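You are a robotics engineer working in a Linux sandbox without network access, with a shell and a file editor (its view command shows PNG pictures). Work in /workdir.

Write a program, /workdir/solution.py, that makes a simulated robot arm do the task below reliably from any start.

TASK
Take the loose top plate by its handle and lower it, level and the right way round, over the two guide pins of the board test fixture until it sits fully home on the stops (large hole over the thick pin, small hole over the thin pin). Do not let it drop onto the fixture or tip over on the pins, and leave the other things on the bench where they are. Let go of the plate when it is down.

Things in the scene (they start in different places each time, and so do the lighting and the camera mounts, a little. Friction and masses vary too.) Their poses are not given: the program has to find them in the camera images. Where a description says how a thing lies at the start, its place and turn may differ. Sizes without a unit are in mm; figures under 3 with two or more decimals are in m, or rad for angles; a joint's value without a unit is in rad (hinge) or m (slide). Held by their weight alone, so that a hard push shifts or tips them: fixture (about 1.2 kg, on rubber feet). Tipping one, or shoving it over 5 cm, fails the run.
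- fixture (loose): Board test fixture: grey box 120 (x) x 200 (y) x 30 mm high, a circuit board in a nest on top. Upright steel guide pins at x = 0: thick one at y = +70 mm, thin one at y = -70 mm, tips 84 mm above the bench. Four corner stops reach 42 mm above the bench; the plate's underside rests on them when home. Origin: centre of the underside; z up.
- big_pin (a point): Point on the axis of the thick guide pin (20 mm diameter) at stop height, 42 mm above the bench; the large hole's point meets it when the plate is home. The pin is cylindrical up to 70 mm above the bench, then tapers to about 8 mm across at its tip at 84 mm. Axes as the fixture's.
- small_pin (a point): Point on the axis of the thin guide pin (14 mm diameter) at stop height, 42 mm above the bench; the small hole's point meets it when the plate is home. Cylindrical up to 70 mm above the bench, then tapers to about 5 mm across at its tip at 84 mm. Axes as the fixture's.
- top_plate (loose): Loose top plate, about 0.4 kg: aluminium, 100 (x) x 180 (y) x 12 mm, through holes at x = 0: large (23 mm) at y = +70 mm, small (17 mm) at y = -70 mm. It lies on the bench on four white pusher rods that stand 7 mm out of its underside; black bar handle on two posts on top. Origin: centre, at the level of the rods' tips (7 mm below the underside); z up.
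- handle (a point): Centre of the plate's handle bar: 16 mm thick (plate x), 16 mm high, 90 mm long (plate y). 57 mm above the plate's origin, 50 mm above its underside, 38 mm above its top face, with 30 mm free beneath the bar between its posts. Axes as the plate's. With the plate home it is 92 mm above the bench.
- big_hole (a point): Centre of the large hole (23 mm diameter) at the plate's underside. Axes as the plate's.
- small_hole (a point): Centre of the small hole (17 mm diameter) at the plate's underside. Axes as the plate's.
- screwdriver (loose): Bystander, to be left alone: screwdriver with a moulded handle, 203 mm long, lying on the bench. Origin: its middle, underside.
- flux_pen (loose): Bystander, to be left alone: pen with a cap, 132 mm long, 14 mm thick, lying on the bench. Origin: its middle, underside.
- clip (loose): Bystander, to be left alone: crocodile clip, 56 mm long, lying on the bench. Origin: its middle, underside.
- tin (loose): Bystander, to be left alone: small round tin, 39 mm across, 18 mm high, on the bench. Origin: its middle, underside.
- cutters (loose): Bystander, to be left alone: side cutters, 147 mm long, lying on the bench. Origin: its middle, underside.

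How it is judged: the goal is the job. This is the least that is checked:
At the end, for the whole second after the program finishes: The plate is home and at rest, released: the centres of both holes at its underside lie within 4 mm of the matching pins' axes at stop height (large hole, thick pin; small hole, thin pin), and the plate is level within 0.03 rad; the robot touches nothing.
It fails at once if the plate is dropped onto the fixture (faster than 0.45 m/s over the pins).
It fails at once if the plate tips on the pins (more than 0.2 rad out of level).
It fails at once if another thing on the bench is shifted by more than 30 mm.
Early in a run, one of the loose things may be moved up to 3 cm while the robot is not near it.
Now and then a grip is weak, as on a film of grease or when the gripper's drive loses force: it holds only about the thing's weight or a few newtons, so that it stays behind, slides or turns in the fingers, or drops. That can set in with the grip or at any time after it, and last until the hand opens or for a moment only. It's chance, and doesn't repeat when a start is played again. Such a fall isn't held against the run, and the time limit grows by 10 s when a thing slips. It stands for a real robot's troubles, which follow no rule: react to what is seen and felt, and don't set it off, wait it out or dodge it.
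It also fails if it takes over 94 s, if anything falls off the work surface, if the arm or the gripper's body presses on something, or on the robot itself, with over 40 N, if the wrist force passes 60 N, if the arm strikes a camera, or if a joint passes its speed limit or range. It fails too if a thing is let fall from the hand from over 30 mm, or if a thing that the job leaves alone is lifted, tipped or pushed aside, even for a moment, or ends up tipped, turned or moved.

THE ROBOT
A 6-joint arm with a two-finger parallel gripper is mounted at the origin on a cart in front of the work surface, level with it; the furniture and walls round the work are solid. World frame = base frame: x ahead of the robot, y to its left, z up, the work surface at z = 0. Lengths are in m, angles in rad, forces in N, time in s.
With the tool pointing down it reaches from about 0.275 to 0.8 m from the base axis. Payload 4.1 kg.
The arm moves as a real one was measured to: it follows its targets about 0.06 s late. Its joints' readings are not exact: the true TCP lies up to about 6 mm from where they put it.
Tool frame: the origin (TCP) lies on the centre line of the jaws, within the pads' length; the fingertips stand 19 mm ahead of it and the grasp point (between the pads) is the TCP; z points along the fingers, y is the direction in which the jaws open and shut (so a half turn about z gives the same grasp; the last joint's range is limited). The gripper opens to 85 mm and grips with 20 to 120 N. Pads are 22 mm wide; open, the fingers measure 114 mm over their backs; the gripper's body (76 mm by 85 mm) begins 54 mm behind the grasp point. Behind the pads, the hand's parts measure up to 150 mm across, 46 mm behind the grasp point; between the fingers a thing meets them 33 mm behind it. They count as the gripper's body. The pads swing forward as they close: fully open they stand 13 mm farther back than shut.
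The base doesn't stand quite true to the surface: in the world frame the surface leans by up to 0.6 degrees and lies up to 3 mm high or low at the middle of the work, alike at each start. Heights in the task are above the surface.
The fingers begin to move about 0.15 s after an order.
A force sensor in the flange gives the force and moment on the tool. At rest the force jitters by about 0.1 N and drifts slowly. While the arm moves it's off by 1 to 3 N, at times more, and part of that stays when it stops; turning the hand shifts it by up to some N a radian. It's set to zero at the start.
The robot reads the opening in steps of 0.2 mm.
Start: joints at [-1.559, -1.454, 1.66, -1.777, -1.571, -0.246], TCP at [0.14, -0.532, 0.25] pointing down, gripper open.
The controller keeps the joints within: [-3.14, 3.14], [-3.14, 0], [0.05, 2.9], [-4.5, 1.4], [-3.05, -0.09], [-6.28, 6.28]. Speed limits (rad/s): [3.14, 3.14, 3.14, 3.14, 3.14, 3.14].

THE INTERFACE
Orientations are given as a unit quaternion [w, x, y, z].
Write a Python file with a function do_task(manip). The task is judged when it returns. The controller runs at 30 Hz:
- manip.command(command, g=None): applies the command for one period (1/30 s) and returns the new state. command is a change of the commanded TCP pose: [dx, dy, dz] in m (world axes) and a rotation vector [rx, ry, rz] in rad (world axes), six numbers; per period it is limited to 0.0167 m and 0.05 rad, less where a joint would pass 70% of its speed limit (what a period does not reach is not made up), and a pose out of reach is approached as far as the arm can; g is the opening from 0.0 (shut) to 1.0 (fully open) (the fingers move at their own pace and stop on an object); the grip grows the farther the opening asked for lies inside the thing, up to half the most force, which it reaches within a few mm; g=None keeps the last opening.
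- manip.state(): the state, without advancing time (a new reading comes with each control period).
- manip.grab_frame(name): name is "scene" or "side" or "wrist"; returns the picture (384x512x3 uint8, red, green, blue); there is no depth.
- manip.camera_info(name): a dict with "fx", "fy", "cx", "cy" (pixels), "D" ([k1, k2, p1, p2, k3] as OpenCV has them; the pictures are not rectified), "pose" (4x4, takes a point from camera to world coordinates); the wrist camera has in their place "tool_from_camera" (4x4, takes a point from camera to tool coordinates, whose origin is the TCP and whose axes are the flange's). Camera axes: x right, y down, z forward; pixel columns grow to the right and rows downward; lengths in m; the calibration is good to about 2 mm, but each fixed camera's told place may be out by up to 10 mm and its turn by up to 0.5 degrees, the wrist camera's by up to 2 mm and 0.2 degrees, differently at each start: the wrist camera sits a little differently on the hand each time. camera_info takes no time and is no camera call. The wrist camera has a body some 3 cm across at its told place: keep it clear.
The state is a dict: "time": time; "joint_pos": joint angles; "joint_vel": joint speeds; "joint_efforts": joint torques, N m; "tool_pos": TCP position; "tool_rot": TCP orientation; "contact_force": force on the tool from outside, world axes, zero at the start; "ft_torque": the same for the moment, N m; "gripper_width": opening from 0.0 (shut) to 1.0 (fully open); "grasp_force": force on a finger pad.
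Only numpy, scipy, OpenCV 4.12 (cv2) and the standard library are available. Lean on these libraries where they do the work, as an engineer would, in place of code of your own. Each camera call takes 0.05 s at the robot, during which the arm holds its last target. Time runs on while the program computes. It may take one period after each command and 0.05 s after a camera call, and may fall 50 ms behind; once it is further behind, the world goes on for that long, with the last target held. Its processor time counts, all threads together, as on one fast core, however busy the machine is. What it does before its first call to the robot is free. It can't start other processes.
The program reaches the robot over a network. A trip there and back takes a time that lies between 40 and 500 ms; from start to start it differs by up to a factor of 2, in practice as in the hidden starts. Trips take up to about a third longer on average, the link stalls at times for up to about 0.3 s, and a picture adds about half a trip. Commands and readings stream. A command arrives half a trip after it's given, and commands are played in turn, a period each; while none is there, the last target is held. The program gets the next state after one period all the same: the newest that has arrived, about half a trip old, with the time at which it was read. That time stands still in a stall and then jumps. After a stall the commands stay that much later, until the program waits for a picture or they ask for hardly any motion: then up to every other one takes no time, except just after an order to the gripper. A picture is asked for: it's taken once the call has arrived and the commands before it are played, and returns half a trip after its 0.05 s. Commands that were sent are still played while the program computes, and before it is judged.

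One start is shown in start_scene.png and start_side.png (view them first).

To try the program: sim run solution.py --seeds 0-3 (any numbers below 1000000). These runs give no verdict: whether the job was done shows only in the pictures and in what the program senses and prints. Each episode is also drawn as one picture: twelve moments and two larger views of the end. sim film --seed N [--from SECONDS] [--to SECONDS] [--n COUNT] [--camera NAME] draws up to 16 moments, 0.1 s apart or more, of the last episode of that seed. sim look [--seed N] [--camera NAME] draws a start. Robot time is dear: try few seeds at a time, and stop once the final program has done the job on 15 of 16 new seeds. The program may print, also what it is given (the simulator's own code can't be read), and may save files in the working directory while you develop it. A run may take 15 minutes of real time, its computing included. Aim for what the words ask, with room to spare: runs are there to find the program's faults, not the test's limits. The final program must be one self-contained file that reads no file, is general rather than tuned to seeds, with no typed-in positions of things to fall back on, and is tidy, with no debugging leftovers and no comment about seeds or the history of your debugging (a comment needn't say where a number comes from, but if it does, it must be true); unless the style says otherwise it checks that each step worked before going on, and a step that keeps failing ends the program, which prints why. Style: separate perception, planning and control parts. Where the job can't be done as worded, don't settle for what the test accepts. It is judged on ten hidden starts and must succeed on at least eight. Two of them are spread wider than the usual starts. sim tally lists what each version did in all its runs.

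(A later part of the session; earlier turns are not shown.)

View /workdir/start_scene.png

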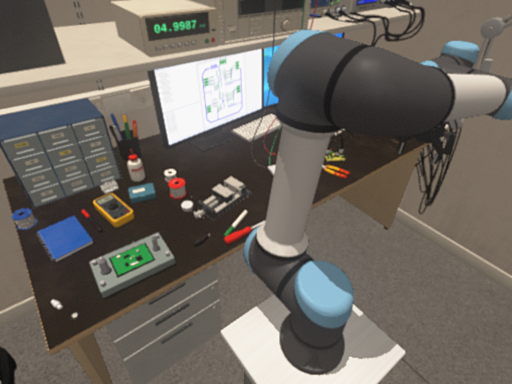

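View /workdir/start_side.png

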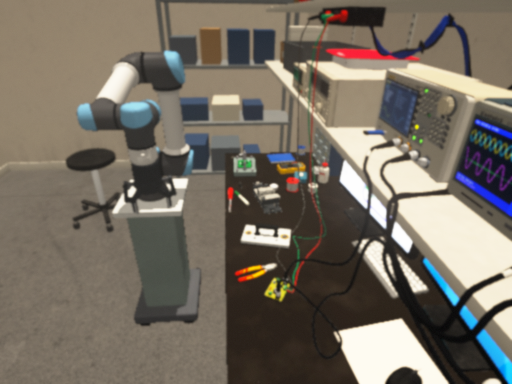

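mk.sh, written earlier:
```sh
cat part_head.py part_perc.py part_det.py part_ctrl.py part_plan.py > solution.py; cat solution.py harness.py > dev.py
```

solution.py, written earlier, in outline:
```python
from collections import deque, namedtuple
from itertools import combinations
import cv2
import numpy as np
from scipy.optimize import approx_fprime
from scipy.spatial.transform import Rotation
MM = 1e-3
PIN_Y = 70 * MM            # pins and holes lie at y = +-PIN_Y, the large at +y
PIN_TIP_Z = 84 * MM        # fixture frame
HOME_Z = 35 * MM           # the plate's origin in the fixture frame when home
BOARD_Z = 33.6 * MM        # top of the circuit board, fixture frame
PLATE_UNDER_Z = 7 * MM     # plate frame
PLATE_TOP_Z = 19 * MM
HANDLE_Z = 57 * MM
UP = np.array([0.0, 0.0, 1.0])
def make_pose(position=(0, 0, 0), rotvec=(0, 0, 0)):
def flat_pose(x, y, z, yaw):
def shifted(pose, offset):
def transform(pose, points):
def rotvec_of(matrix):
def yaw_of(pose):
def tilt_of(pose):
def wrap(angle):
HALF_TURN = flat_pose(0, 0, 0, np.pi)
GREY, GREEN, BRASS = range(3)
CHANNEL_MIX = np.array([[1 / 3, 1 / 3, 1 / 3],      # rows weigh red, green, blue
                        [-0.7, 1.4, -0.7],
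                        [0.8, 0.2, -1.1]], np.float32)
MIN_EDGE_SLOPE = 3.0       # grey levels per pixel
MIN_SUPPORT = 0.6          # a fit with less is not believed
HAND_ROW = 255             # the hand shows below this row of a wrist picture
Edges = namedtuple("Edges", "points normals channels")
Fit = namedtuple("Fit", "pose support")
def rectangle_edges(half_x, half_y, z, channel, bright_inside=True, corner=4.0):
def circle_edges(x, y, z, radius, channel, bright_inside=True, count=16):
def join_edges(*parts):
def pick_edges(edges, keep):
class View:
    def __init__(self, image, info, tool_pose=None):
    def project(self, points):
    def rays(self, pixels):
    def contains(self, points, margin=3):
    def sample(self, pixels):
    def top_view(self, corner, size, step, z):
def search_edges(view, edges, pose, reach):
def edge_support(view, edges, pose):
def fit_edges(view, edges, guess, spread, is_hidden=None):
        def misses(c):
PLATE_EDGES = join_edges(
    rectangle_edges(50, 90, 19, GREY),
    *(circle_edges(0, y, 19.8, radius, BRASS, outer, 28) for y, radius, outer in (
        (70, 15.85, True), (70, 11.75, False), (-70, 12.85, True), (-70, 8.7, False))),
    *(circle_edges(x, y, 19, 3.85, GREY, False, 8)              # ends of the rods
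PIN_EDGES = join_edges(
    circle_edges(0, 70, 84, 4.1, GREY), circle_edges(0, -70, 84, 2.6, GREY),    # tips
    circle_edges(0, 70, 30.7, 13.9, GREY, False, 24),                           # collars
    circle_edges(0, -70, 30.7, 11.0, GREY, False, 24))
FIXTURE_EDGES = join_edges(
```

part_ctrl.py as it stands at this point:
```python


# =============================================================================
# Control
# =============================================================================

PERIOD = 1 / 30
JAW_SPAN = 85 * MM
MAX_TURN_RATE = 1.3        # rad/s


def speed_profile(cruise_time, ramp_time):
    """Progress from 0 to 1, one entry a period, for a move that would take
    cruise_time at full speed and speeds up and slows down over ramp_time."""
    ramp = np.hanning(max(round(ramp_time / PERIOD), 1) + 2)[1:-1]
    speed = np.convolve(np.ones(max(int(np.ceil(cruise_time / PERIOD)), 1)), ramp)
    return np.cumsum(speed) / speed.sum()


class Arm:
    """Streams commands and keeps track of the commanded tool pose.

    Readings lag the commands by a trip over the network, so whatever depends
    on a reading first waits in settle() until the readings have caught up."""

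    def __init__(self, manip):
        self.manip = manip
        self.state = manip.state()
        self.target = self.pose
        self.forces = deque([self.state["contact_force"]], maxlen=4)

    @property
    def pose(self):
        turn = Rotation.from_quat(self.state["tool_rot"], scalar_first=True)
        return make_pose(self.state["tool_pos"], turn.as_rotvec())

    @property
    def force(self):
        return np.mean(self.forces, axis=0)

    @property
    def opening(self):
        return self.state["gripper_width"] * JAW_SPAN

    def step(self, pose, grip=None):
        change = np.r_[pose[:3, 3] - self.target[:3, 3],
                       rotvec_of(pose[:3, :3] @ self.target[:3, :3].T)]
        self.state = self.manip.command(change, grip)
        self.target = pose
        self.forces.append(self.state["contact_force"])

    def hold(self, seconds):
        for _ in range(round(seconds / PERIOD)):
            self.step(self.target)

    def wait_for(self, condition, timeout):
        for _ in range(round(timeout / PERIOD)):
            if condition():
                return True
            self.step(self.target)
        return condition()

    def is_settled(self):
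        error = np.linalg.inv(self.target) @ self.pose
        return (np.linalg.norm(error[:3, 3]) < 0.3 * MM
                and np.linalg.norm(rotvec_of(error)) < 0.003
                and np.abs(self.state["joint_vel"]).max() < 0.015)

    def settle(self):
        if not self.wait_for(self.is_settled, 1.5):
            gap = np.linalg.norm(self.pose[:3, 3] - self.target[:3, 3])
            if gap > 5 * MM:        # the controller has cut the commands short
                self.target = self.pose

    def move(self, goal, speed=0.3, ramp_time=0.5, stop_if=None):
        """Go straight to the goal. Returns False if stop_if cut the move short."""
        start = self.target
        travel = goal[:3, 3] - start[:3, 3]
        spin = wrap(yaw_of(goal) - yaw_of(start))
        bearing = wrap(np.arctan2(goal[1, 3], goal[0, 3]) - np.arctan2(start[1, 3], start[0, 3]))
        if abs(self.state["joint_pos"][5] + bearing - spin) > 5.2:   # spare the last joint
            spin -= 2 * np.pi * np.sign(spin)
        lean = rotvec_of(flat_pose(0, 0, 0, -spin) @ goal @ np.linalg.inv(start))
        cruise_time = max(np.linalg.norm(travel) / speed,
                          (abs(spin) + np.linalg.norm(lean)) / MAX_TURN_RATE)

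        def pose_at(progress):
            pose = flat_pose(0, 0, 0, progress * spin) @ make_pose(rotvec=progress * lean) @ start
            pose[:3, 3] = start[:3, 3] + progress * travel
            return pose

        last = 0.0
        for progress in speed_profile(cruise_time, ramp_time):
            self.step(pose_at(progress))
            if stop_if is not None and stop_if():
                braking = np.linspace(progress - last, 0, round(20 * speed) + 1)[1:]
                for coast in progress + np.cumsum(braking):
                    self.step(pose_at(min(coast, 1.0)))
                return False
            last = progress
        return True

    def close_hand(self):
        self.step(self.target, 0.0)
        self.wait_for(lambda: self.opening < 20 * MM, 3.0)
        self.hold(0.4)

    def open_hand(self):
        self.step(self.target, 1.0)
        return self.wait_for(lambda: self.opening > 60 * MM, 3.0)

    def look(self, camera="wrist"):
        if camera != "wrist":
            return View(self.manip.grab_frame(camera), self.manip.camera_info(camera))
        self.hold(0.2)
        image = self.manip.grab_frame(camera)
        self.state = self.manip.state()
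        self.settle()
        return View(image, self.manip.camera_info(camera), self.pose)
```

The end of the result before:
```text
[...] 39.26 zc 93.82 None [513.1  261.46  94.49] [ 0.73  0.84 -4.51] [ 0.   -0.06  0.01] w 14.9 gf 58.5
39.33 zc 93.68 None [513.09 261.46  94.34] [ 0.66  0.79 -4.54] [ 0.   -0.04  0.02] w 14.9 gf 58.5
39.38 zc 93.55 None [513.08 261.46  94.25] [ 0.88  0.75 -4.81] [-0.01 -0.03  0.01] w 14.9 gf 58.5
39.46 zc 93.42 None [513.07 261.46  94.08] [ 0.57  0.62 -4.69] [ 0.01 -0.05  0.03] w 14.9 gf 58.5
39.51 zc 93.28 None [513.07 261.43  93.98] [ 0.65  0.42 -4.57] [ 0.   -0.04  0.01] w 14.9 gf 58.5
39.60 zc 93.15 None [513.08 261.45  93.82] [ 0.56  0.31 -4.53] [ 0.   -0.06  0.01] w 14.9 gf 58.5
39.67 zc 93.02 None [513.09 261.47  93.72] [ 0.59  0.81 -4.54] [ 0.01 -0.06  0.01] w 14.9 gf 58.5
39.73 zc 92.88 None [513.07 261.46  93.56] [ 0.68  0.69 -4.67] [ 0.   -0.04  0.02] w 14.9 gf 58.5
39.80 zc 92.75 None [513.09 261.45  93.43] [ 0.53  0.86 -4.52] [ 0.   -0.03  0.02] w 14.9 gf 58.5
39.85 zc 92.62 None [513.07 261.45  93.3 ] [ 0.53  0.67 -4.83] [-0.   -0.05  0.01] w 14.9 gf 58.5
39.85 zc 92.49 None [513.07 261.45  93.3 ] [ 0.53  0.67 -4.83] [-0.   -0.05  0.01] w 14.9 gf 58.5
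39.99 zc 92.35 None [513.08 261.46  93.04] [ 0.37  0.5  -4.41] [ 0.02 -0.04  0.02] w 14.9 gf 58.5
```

```bash
cd /workdir; cat > t2.py <<'E'
from solution import *
import pickle
L=pickle.load(open('d/r_0.35633.pkl','rb'));out=[]
for n,im,s,i in L['shots'][:2]:
    v=View(im,i);im=cv2.resize(im[...,::-1],None,fx=1.8,fy=1.8)
    for x,c in((.7,(0,0,255)),(.8,(0,255,0))):
      for z in(.3,.4,.5):
        u=v.project(np.array([[x,y,z] for y in np.linspace(-.8,.5,14)]))*1.8
        cv2.polylines(im,[u.astype(int)],False,c,1);cv2.putText(im,f'{x},{z}',tuple(u[4].astype(int).tolist()),0,.4,c)
    out.append(im)
cv2.imwrite('m1.png',np.hstack(out))
E
python3 t2.py
```

View /workdir/m1.png

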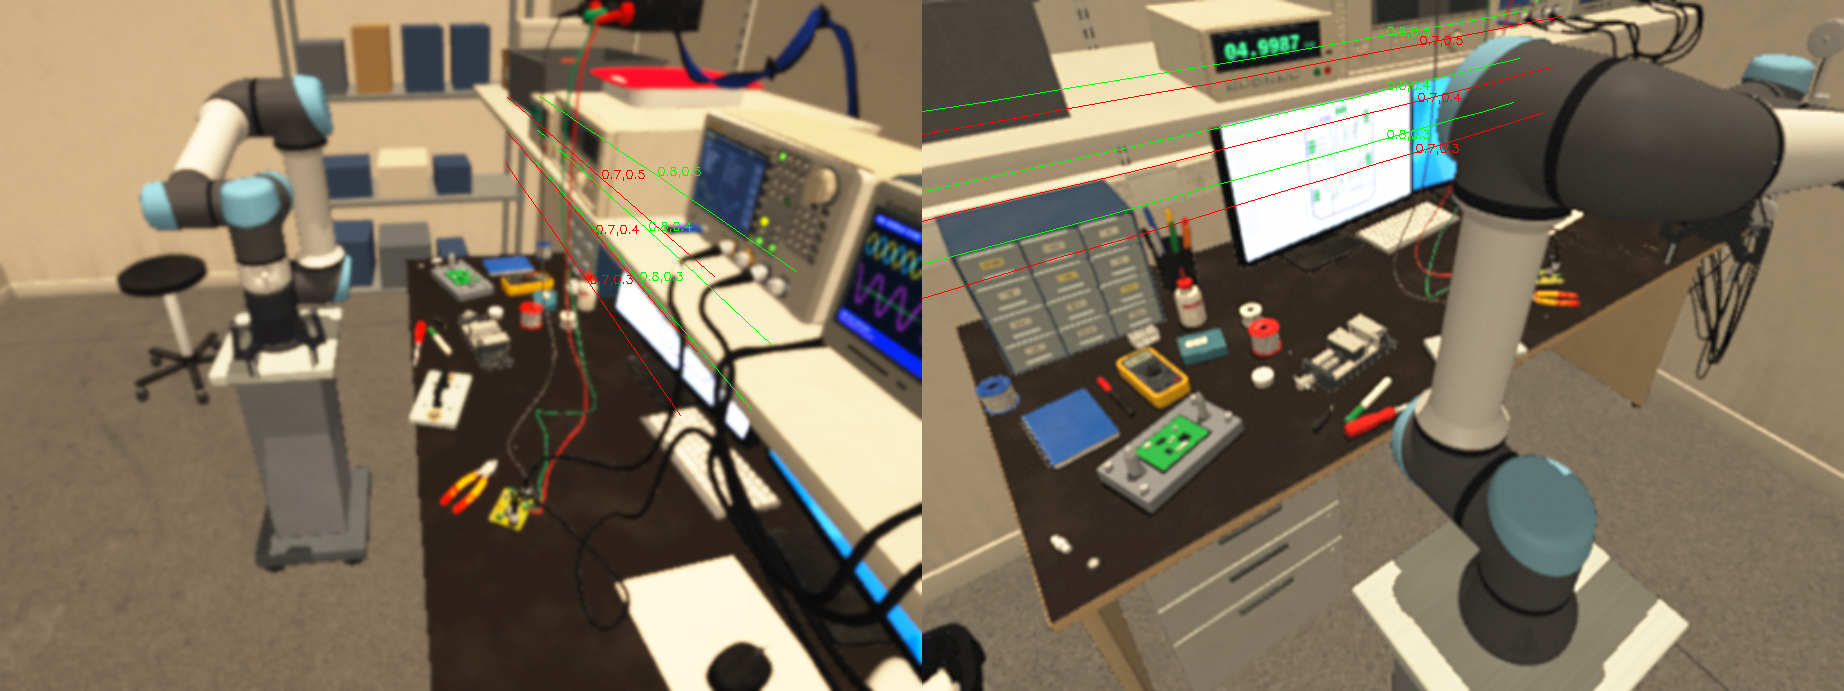

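```bash
cd /workdir; cat > t2.py <<'E'
from solution import *
import pickle,glob
xs=np.arange(.5,.85,.002);zs=np.arange(.65,.35,-.002);X,Z=np.meshgrid(xs,zs);out=[]
for n,ys in(('side',np.linspace(-.7,-.1,12)),('scene',np.linspace(.1,.45,12))):
  acc=0
  for fn in glob.glob('d/c_*'):
    v=View(*pickle.load(open(fn,'rb'))[n])
    for y in ys[::2]:
        u=v.project(np.stack([X,0*X+y,Z],-1).reshape(-1,3)).reshape(*X.shape,2)
        acc=acc+v.sample(u)[...,0]
  out.append(acc/acc.max()*255)
im=np.dstack([out[0],out[1],out[1]]).astype('u1');ims=[]
for im in (im,cv2.cvtColor(out[0].astype('u1'),8),cv2.cvtColor(out[1].astype('u1'),8)):
  im=cv2.resize(im,None,fx=3.5,fy=3.5)
  for x in np.arange(.5,.85,.05): im[::6,min(int((x-.5)/.002*3.5),611)]=(0,0,255);cv2.putText(im,'%.2f'%x,(int((x-.5)/.002*3.5),15),0,.45,(0,0,255))
  for z in np.arange(.4,.65,.05): im[int((.65-z)/.002*3.5),::6]=(0,0,255);cv2.putText(im,'%.2f'%z,(0,int((.65-z)/.002*3.5)),0,.45,(0,0,255))
  ims.append(im)
cv2.imwrite('m1.png',np.hstack(ims))
E
python3 t2.py
```

View /workdir/m1.png

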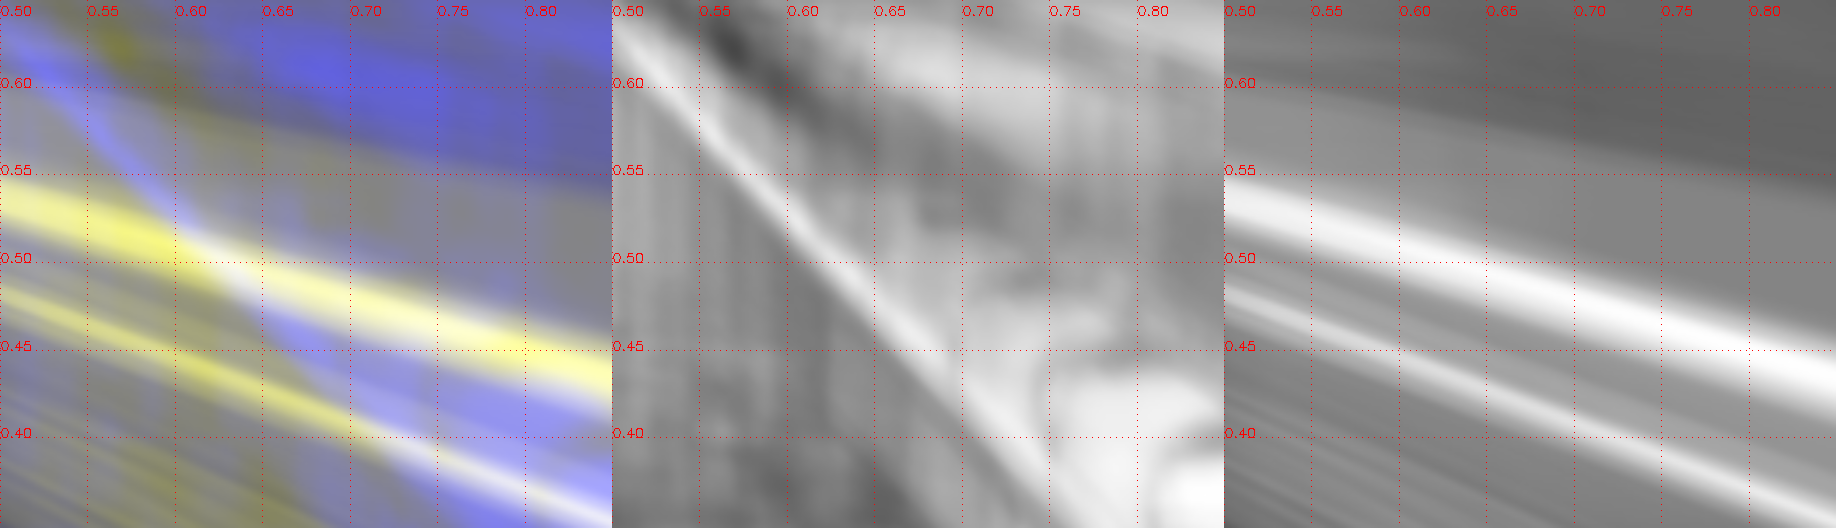

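```bash
cd /workdir; python3 - <<'E'
s=open('part_ctrl.py').read()
s=s.replace("< 0.3 * MM\n                and np.linalg.norm(rotvec_of(error)) < 0.003","< 1.5 * MM\n                and np.linalg.norm(rotvec_of(error)) < 0.006")
s=s.replace('''        cruise_time = max(np.linalg.norm(travel) / speed,
                          (abs(spin) + np.linalg.norm(lean)) / MAX_TURN_RATE)
''','''        distance, angle = np.linalg.norm(travel), abs(spin) + np.linalg.norm(lean)
        cruise_time = max(distance / speed, angle / MAX_TURN_RATE,
                          (angle + distance / MIN_RADIUS) / MAX_JOINT_RATE)
''')
s=s.replace("MAX_TURN_RATE = 1.3        # rad/s\n","MAX_TURN_RATE = 1.3        # of the tool, rad/s\nMAX_JOINT_RATE = 2.0       # the last joint also makes up for the first one's turn\nMIN_RADIUS = 0.28          # from the base axis\n")
open('part_ctrl.py','w').write(s)
E
cat > part_plan.py <<'E'


# =============================================================================
# Planning
# =============================================================================

SEARCH_HEIGHT = 0.23       # of the TCP, for a first look at a part
FIXTURE_VIEW_HEIGHT = 0.165
PLATE_VIEW_HEIGHT = 0.135
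GRASP_Z = HANDLE_Z - 2 * MM
CARRY_Z = 0.11             # of the plate's origin; clears the pins and the clutter
HOVER_Z = PIN_TIP_Z - PLATE_UNDER_Z + 6 * MM
PEEK_OFFSET = 65 * MM      # sideways step that shows the fixture past the plate
BENCH_MIDDLE_X = 0.465     # midway between the bench's edge and the shelf

# The arm gives about 10 N a millimetre and a force is felt up to 0.6 s late.
LOWERING_SPEED = 7 * MM
SEATING_SPEED = 2 * MM
SEATING_ZONE = 4 * MM      # the stops are met within this of the measured height
TOUCH_FORCE = 3.0

MAX_GRASPS = 4
MAX_ALIGNMENTS = 3
MAX_LOWERING_STEPS = 7
MAX_GRASP_TILT = 0.8


class Setback(Exception):
    """A step failed in a way that a new grasp may mend."""


class GiveUp(Exception):
    """The job cannot be finished."""


def tool_over(part, height, end=1):
    """The tool pointing down at a part, with the camera over its +y or -y end."""
    return part @ flat_pose(0, 0, height, end * np.pi / 2) @ make_pose(rotvec=(np.pi, 0, 0))


def levelled(pose):
    return flat_pose(*pose[:3, 3], yaw_of(pose))


def clear_of_shelf(tool):
    """The tool pose drawn back as far as keeps the wrist off the shelf over the
    bench. The bound is a plane, so it also holds between two such poses."""
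    excess = tool[0, 3] - (0.555 - 0.8 * (tool[2, 3] - 0.165))
    return shifted(tool, (-max(excess, 0), 0, 0))


def is_home(plate, fixture):
    offset = np.linalg.inv(fixture) @ plate
    holes = np.array([[0, PIN_Y, 0], [0, -PIN_Y, 0]])
    miss = transform(offset, holes) - holes - HOME_Z * UP
    return np.linalg.norm(miss, axis=1).max() < 4 * MM and tilt_of(offset) < 0.03


class Job:
    def __init__(self, arm):
        self.arm = arm
        self.fixture = None      # pose in the world
        self.end = None          # the end of either part that the camera is over
        self.held = None         # pose of the plate in the tool frame
        self.pick_place = None   # where the plate was last picked up

    def run(self):
        views = self.overview()
        self.find_fixture(views)
        plate = self.find_plate(likely_places(spot_plate, views))
        for _ in range(MAX_GRASPS):
            try:
                self.pick(plate)
                self.fit_plate()
            except Setback as setback:
                print(f"{self.arm.state['time']:.1f} s: {setback}")
            plate = self.let_go_and_look()
            if is_home(plate, self.fixture):
                print("The plate is home and released.")
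                return
        raise GiveUp(f"the plate is not home after {MAX_GRASPS} grasps")

    # ---- finding the parts ----

    def overview(self):
        return [self.arm.look("side"), self.arm.look("scene")]

    def look_from(self, tool):
        self.arm.move(clear_of_shelf(tool))
        return self.arm.look()

    def find_fixture(self, views):
        for place in likely_places(spot_fixture, views)[:3]:
            # Turn the hand so that the later peek is towards the bench's middle.
            tool = tool_over(place, SEARCH_HEIGHT)
            if tool[0, 1] * (BENCH_MIDDLE_X - place[0, 3]) < 0:
                tool = tool @ HALF_TURN
            rough = measure_fixture(self.look_from(tool))
            if rough is None:
                continue
            self.end = np.sign(tool[:3, 0] @ rough[:3, 1])
            view = self.look_from(tool_over(levelled(rough), FIXTURE_VIEW_HEIGHT, self.end))
            self.fixture = measure_fixture(view)
            if self.fixture is not None:
                return
        raise GiveUp("the fixture was not found")

    def find_plate(self, places):
        for place in places[:3]:
            crosswise = place @ flat_pose(0, 0, 0, np.pi / 2)
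            end = 1 if crosswise[:3, 1] @ self.arm.target[:3, 0] > 0 else -1
            plate = measure_plate(self.look_from(tool_over(crosswise, SEARCH_HEIGHT, end)))
            if plate is not None:
                return plate
        raise GiveUp("the plate was not found lying handle up")

    def let_go_and_look(self):
        """Open the hand, rise, and find where the plate has come to rest."""
        arm = self.arm
        last_seen = arm.pose if self.held is None else arm.pose @ self.held
        last_seen = flat_pose(*last_seen[:2, 3], 0, yaw_of(arm.pose) - self.end * np.pi / 2)
        self.held = None
        if not arm.open_hand():
            raise GiveUp("the hand does not open")
        arm.move(arm.target @ make_pose((0, 0, -30 * MM)), 0.12, 0.3)
        for height in (FIXTURE_VIEW_HEIGHT + 0.02, SEARCH_HEIGHT + 0.04):
            plate = measure_plate(self.look_from(tool_over(last_seen, height, self.end)))
            if plate is not None:
                return plate
        return self.find_plate(likely_places(spot_plate, self.overview()))

    # ---- holding the plate ----

    def has_lost_grip(self):
        return not 11 * MM < self.arm.opening < 20 * MM

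    def check_hold(self):
        """Measure how the plate sits in the hand; returns the view."""
        if self.has_lost_grip():
            raise Setback("the plate is out of the hand")
        view = self.arm.look()
        held = measure_held_plate(view, self.held)
        if held is None or self.has_lost_grip():
            raise Setback("the plate is out of the hand")
        self.held = held
        return view

    def tool_for(self, plate):
        return plate @ np.linalg.inv(self.held)

    def carry(self, tool, speed=0.25):
        if not self.arm.move(tool, speed, stop_if=self.has_lost_grip):
            raise Setback("the plate slipped out of the hand")

    def pick(self, rough):
        arm = self.arm
        if tilt_of(rough) > MAX_GRASP_TILT:
            raise GiveUp("the plate lies too steeply to be grasped")
        plate = measure_plate(self.look_from(tool_over(rough, PLATE_VIEW_HEIGHT, self.end)))
        if plate is None:
            raise Setback("the plate was not seen from close by")
        grasp = tool_over(plate, GRASP_Z, self.end)
        arm.move(grasp, 0.12, 0.4)
        arm.close_hand()
        if self.has_lost_grip():
            raise Setback("the fingers did not close on the handle")
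        self.held = np.linalg.inv(grasp) @ plate
        self.pick_place = plate
        rise = max(CARRY_Z - plate[2, 3], 30 * MM)
        self.carry(clear_of_shelf(shifted(grasp, rise * UP)), 0.15)
        self.check_hold()

    # ---- putting it over the pins ----

    def over_fixture(self, z):
        """The tool pose that holds the plate in line with the pins."""
        return self.tool_for(self.fixture @ make_pose(z * UP))

    def fit_plate(self):
        for _ in range(MAX_ALIGNMENTS):
            if self.align() and self.lower():
                return
        raise GiveUp("the plate does not go over the pins")

    def align(self):
        """Check where the fixture stands now and hold the plate just above the pins."""
        aside = self.end * PEEK_OFFSET * self.fixture[:3, 0]
        self.carry(clear_of_shelf(shifted(self.over_fixture(CARRY_Z), aside)))
        view = self.check_hold()
        fixture = track_fixture(view, self.fixture, view.tool_pose @ self.held)
        if fixture is None:
            print("The fixture was not seen beside the plate.")
            return False
        change = np.linalg.inv(self.fixture) @ fixture
        # The earlier view, from straight above, is the better one while it holds.
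        if np.linalg.norm(change[:2, 3]) > 1.5 * MM or abs(yaw_of(change)) > 0.006:
            self.fixture = fixture
        self.carry(self.over_fixture(CARRY_Z - 10 * MM), 0.15)
        self.carry(self.over_fixture(HOVER_Z), 0.08)
        return True

    def lower(self):
        """Lower the plate by feel until the stops carry it. If it is blocked on
        the way, lift it clear and return False."""
        arm = self.arm
        self.check_hold()
        arm.hold(0.15)
        hanging = arm.force

        def is_touching():
            return np.linalg.norm(arm.force - hanging) > TOUCH_FORCE or self.has_lost_grip()

        for _ in range(MAX_LOWERING_STEPS):
            gap = (np.linalg.inv(self.fixture) @ arm.pose @ self.held)[2, 3] - HOME_Z
            push = arm.force - hanging
            if push[2] > TOUCH_FORCE and gap < SEATING_ZONE:
                return True
            sideways = np.linalg.norm(push[:2])
            if sideways > TOUCH_FORCE / 2:      # a pin rubs: give way to it
                self.fixture = shifted(self.fixture, np.r_[push[:2] / sideways * 0.7 * MM, 0])
            if push[2] > TOUCH_FORCE:
                break
            arm.move(self.over_fixture(HOME_Z + gap), 0.02, 0.2)
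            if gap > SEATING_ZONE + MM:
                arm.move(self.over_fixture(HOME_Z + SEATING_ZONE), LOWERING_SPEED, 0.2, is_touching)
            else:
                arm.move(self.over_fixture(HOME_Z - SEATING_ZONE), SEATING_SPEED, 0.1, is_touching)
            self.check_hold()
            arm.hold(0.15)
        print("The plate is blocked on its way down.")
        self.carry(self.over_fixture(CARRY_Z - 10 * MM), 0.04)
        return False


def do_task(manip):
    try:
        Job(Arm(manip)).run()
    except GiveUp as reason:
        print(f"Stopped: {reason}.")
E
python3 - <<'E'
s=open('/workdir/harness.py').read()
s='''

def _f(T): return None if T is None else np.r_[T[:3,3]*1000,Rotation.from_matrix(T[:3,:3]).as_euler('xyz',degrees=True)].round(1)
_S={}
def _wrap(n):
    f=globals()[n]
    def g(*a,**k):
        r=f(*a,**k); print('%.1f'%_S['m'].state()['time'],n,_f(r),'sup %.2f'%_S['sup']); return r
    globals()[n]=g
_fe=fit_edges
def fit_edges(*a,**k):
    r=_fe(*a,**k); _S['sup']=r.support; return r
_tr=trusted
def trusted(fit): _S['sup']=fit.support; return _tr(fit)
for _n in ('measure_fixture','track_fixture','measure_plate','measure_held_plate'): _wrap(_n)
_ih=is_home
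def is_home(p,f): print('rel',_f(np.linalg.inv(f)@p)); return _ih(p,f)
_lo=Job.lower
def _lower(s):
    r=_lo(s); print('lower',r,_f(np.linalg.inv(s.fixture)@s.arm.pose@s.held),s.arm.force); return r
Job.lower=_lower
'''+s.replace("    log=dict","    _S['m']=manip;_S['sup']=0;np.set_printoptions(precision=1,suppress=True,linewidth=160)\n    log=dict")
open('/workdir/harness.py','w').write(s)
E
sh mk.sh; sim run dev.py --seeds 10-13
```

```text
seed 10: ran (39.93 s, 0.19 s of it while the program computed)
  peaks (forces smoothed over 0.04 s; joint_speed as a share of its limit): {'wrist_N': 12.2, 'joint_speed': 0.52}
  printed:
    4.0 measure_fixture [ 485.3 -362.6   -3.     0.1    0.4  -15.1] sup 0.98
    5.6 measure_fixture [ 471.3 -352.9   -3.1    0.2    0.4  -15. ] sup 0.95
    9.0 measure_plate [ 527.3  182.1    0.7    0.     0.8 -162.9] sup 0.81
    11.7 measure_plate [ 526.   182.3    0.    -0.6   -0.2 -162.8] sup 0.94
    16.4 measure_held_plate [ -0.1  -1.3  56.2 180.    0.5 -90. ] sup 0.96
    20.1 measure_held_plate [  -0.2   -1.2   56.  -179.6    0.6  -90. ] sup 0.98
    20.1 track_fixture [ 471.5 -352.    -3.1    0.2    0.4  -15. ] sup 0.96
    22.6 measure_held_plate [  -0.1   -1.3   55.8 -179.8    0.4  -90. ] sup 0.97
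    30.4 measure_held_plate [  -0.2   -1.1   56.2 -179.8    0.2  -90. ] sup 0.98
    33.4 measure_held_plate [  -0.1   -1.2   56.2 -179.9    0.3  -89.9] sup 0.97
    lower True [ 0.1  0.  35.3 -0.1 -0.1 -0.2] [-4.4  6.3 10. ]
    36.6 measure_plate None sup 0.00
    38.3 measure_plate [ 471.1 -352.8   33.6   -0.1    0.5  -15.2] sup 0.90
    rel [-0.5  0.2 36.6 -0.3  0.1 -0.2]
    The plate is home and released.
    log 0.35284 t 38.3083
seed 11: ran (81.63 s, 3.67 s of it while the program computed)
  peaks (forces smoothed over 0.04 s; joint_speed as a share of its limit): {'wrist_N': 13.15, 'joint_speed': 0.45}
  printed:
    4.6 measure_fixture [ 457.1 -353.8   -2.1    0.3   -0.   -20.6] sup 0.96
    6.2 measure_fixture [ 456.9 -354.    -2.6    0.2    0.1  -20.6] sup 0.94
    9.8 measure_plate [ 478.   239.5    3.2   -1.3   -0.8 -153.4] sup 0.94
    12.5 measure_plate [ 476.7  240.7    1.5    0.1   -0.3 -153.1] sup 0.94
    17.1 measure_held_plate [ -0.2   0.6  56.5 179.9  -0.5  90.1] sup 1.00
    21.1 measure_held_plate [ -0.2   0.7  56.8 179.8  -0.2  90. ] sup 0.96
    21.1 track_fixture [ 456.8 -354.8   -2.7    0.2    0.1  -20.7] sup 0.94
    23.6 measure_held_plate [ -0.3   0.6  56.5 179.7  -0.4  90. ] sup 0.83
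    31.3 measure_held_plate [ -0.4   0.7  56.8 179.6   0.   90.1] sup 0.94
    34.5 measure_held_plate [ -0.2   0.5  56.7 179.7  -0.2  90.2] sup 0.92
    lower True [-0.   0.1 35.3  0.   0.1 -0.1] [-1.2  6.7 12.5]
    38.2 measure_plate None sup 0.24
    40.0 measure_plate [ 457.5 -353.4   36.7    2.5   -0.7  -20.9] sup 0.81
    rel [ 0.3  1.  39.3  2.3 -0.8 -0.2]
    41.8 measure_plate [ 457.5 -354.1   34.4    0.9   -1.7  -20.7] sup 0.82
    46.3 measure_held_plate [ -0.2  -0.7  56.5 179.5  -1.5  90.1] sup 0.96
    48.0 measure_held_plate [ -0.1  -0.6  56.7 179.5  -1.4  90. ] sup 0.96
    48.0 track_fixture [ 456.9 -354.7   -2.7    0.2    0.1  -20.7] sup 0.93
    50.5 measure_held_plate [ -0.1  -0.7  56.3 179.5  -1.6  90. ] sup 0.96
    58.2 measure_held_plate [ -0.3  -0.5  56.7 179.3  -1.2  90. ] sup 0.92
    61.4 measure_held_plate [ -0.2  -0.8  56.6 179.3  -1.4  90.1] sup 0.92
    lower True [ 0.   0.  35.4 -0.   0.2 -0.1] [-1.5  7.  12.2]
    65.4 measure_plate None sup 0.25
    67.1 measure_plate [ 457.4 -353.5   36.3    2.1   -0.5  -20.8] sup 0.84
    rel [ 0.2  0.8 38.9  1.9 -0.5 -0.2]
    69.4 measure_plate None sup 0.23
    68.8 s: the plate was not seen from close by
    71.8 measure_plate None sup 0.25
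    73.5 measure_plate [ 457.3 -353.6   35.6    1.7   -0.4  -20.8] sup 0.90
    rel [ 0.1  0.6 38.2  1.5 -0.5 -0.2]
    75.9 measure_plate None sup 0.23
    75.2 s: the plate was not seen from close by
    78.4 measure_plate None sup 0.26
    80.1 measure_plate [ 457.2 -353.6   35.6    1.6   -0.1  -20.8] sup 0.91
    rel [ 0.   0.6 38.2  1.4 -0.2 -0.2]
    Stopped: the plate is not home after 4 grasps.
    log 0.34527 t 80.1167
seed 12: ran (46.77 s, 0.1 s of it while the program computed)
  peaks (forces smoothed over 0.04 s; joint_speed as a share of its limit): {'wrist_N': 14.7, 'joint_speed': 0.43}
  printed:
    5.0 measure_fixture [472.6 190.    1.6   0.2   0.3 -13.8] sup 0.97
    6.5 measure_fixture [472.9 190.1   1.3   0.3   0.3 -13.8] sup 0.96
    9.7 measure_plate [ 554.6 -334.1    0.6   -0.4    1.3 -127.9] sup 0.91
    12.2 measure_plate [ 554.9 -332.7    0.3   -0.8    0.1 -127.8] sup 0.94
    16.7 measure_held_plate [  -0.6   -0.2   56.  -179.7    0.7  -89.9] sup 0.99
    20.3 measure_held_plate [  -0.6   -0.2   56.4 -179.8    0.8  -89.9] sup 0.97
    20.3 track_fixture [473.1 190.7   1.    0.3   0.4 -13.8] sup 0.97
    22.7 measure_held_plate [  -0.5   -0.3   55.8 -179.7    0.8  -89.9] sup 0.97
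    30.4 measure_held_plate [  -0.7    0.    56.5 -179.6    0.   -89.9] sup 0.98
    33.3 measure_held_plate [  -0.5    0.1   56.4 -179.9   -0.   -89.8] sup 0.94
    lower True [ 0.1 -0.1 35.3 -0.2  0.  -0.2] [-5.8 -0.6 13.7]
    36.4 measure_plate None sup 0.00
    38.0 measure_plate None sup 0.00
    41.5 measure_plate None sup 0.00
    43.6 measure_plate None sup 0.00
    45.2 measure_plate None sup 0.00
    Stopped: the plate was not found lying handle up.
    log 0.36014 t 45.225
seed 13: ran (79.73 s, 0.1 s of it while the program computed)
  peaks (forces smoothed over 0.04 s; joint_speed as a share of its limit): {'wrist_N': 13.28, 'joint_speed': 0.44}
  printed:
    5.8 measure_fixture [502.2 232.7   1.4   0.1   0.5 -10. ] sup 0.97
    7.5 measure_fixture [502.6 232.8   1.2   0.1   0.5 -10. ] sup 0.95
    10.9 measure_plate [ 414.6 -315.7    0.7   -0.2   -0.9   37.8] sup 0.96
    13.6 measure_plate [ 416.8 -318.2    0.    -0.2    0.    38.1] sup 0.95
    18.4 measure_held_plate [  0.2   1.2  56.4 179.9   0.3 -89.9] sup 0.99
    22.4 measure_held_plate [   0.     0.9   61.9 -179.9    1.1  -89.9] sup 0.98
    22.4 track_fixture [502.7 233.5   0.7   0.1   0.5 -10. ] sup 0.97
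    25.0 measure_held_plate [  -0.     1.    60.7 -179.6    0.9  -89.9] sup 0.99
    33.0 measure_held_plate [  -0.2    1.3   61.4 -179.4    0.2  -89.9] sup 0.99
    36.1 measure_held_plate [  -0.     1.1   61.3 -179.6    0.5  -89.7] sup 0.95
    lower True [ 0.2 -0.  35.4 -0.2 -0.3 -0.2] [-5.4  1.4 11.4]
    39.4 measure_plate None sup 0.00
    41.3 measure_plate None sup 0.00
    45.7 measure_plate [505.8 231.5  38.6   0.5   0.7 -10.2] sup 0.87
    rel [ 3.  -0.6 37.4  0.3  0.2 -0.2]
    48.4 measure_plate [502.3 232.3  37.6  -0.2   1.1 -10.2] sup 0.86
    53.0 measure_held_plate [  -0.4    0.5   55.9 -179.9    1.   -90. ] sup 0.99
    54.7 measure_held_plate [ -0.3   0.5  56.2 179.9   1.5 -90.1] sup 1.00
    54.7 track_fixture [502.6 233.6   1.    0.1   0.5  -9.9] sup 0.95
    57.4 measure_held_plate [  -0.3    0.4   55.6 -180.     1.3  -90. ] sup 0.99
    65.3 measure_held_plate [  -0.5    0.7   56.2 -179.9    0.7  -90. ] sup 0.99
    68.4 measure_held_plate [ -0.3   0.5  56.2 179.9   0.9 -89.9] sup 0.95
    lower True [ 0.2 -0.  35.3 -0.2 -0.3 -0.2] [-5.8  1.3 11.6]
    71.8 measure_plate None sup 0.00
    73.7 measure_plate None sup 0.00
    78.1 measure_plate [504.  234.9  37.7   0.7  -0.6 -10.1] sup 0.91
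    rel [ 0.6  2.5 36.5  0.5 -1.  -0.1]
    The plate is home and released.
    log 0.36566 t 78.0667
seed 10 drawn, picture: /workdir/pics/film_23_10.png
seed 11 drawn, picture: /workdir/pics/film_23_11.png
seed 12 drawn, picture: /workdir/pics/film_23_12.png
seed 13 drawn, picture: /workdir/pics/film_23_13.png
4 run
```

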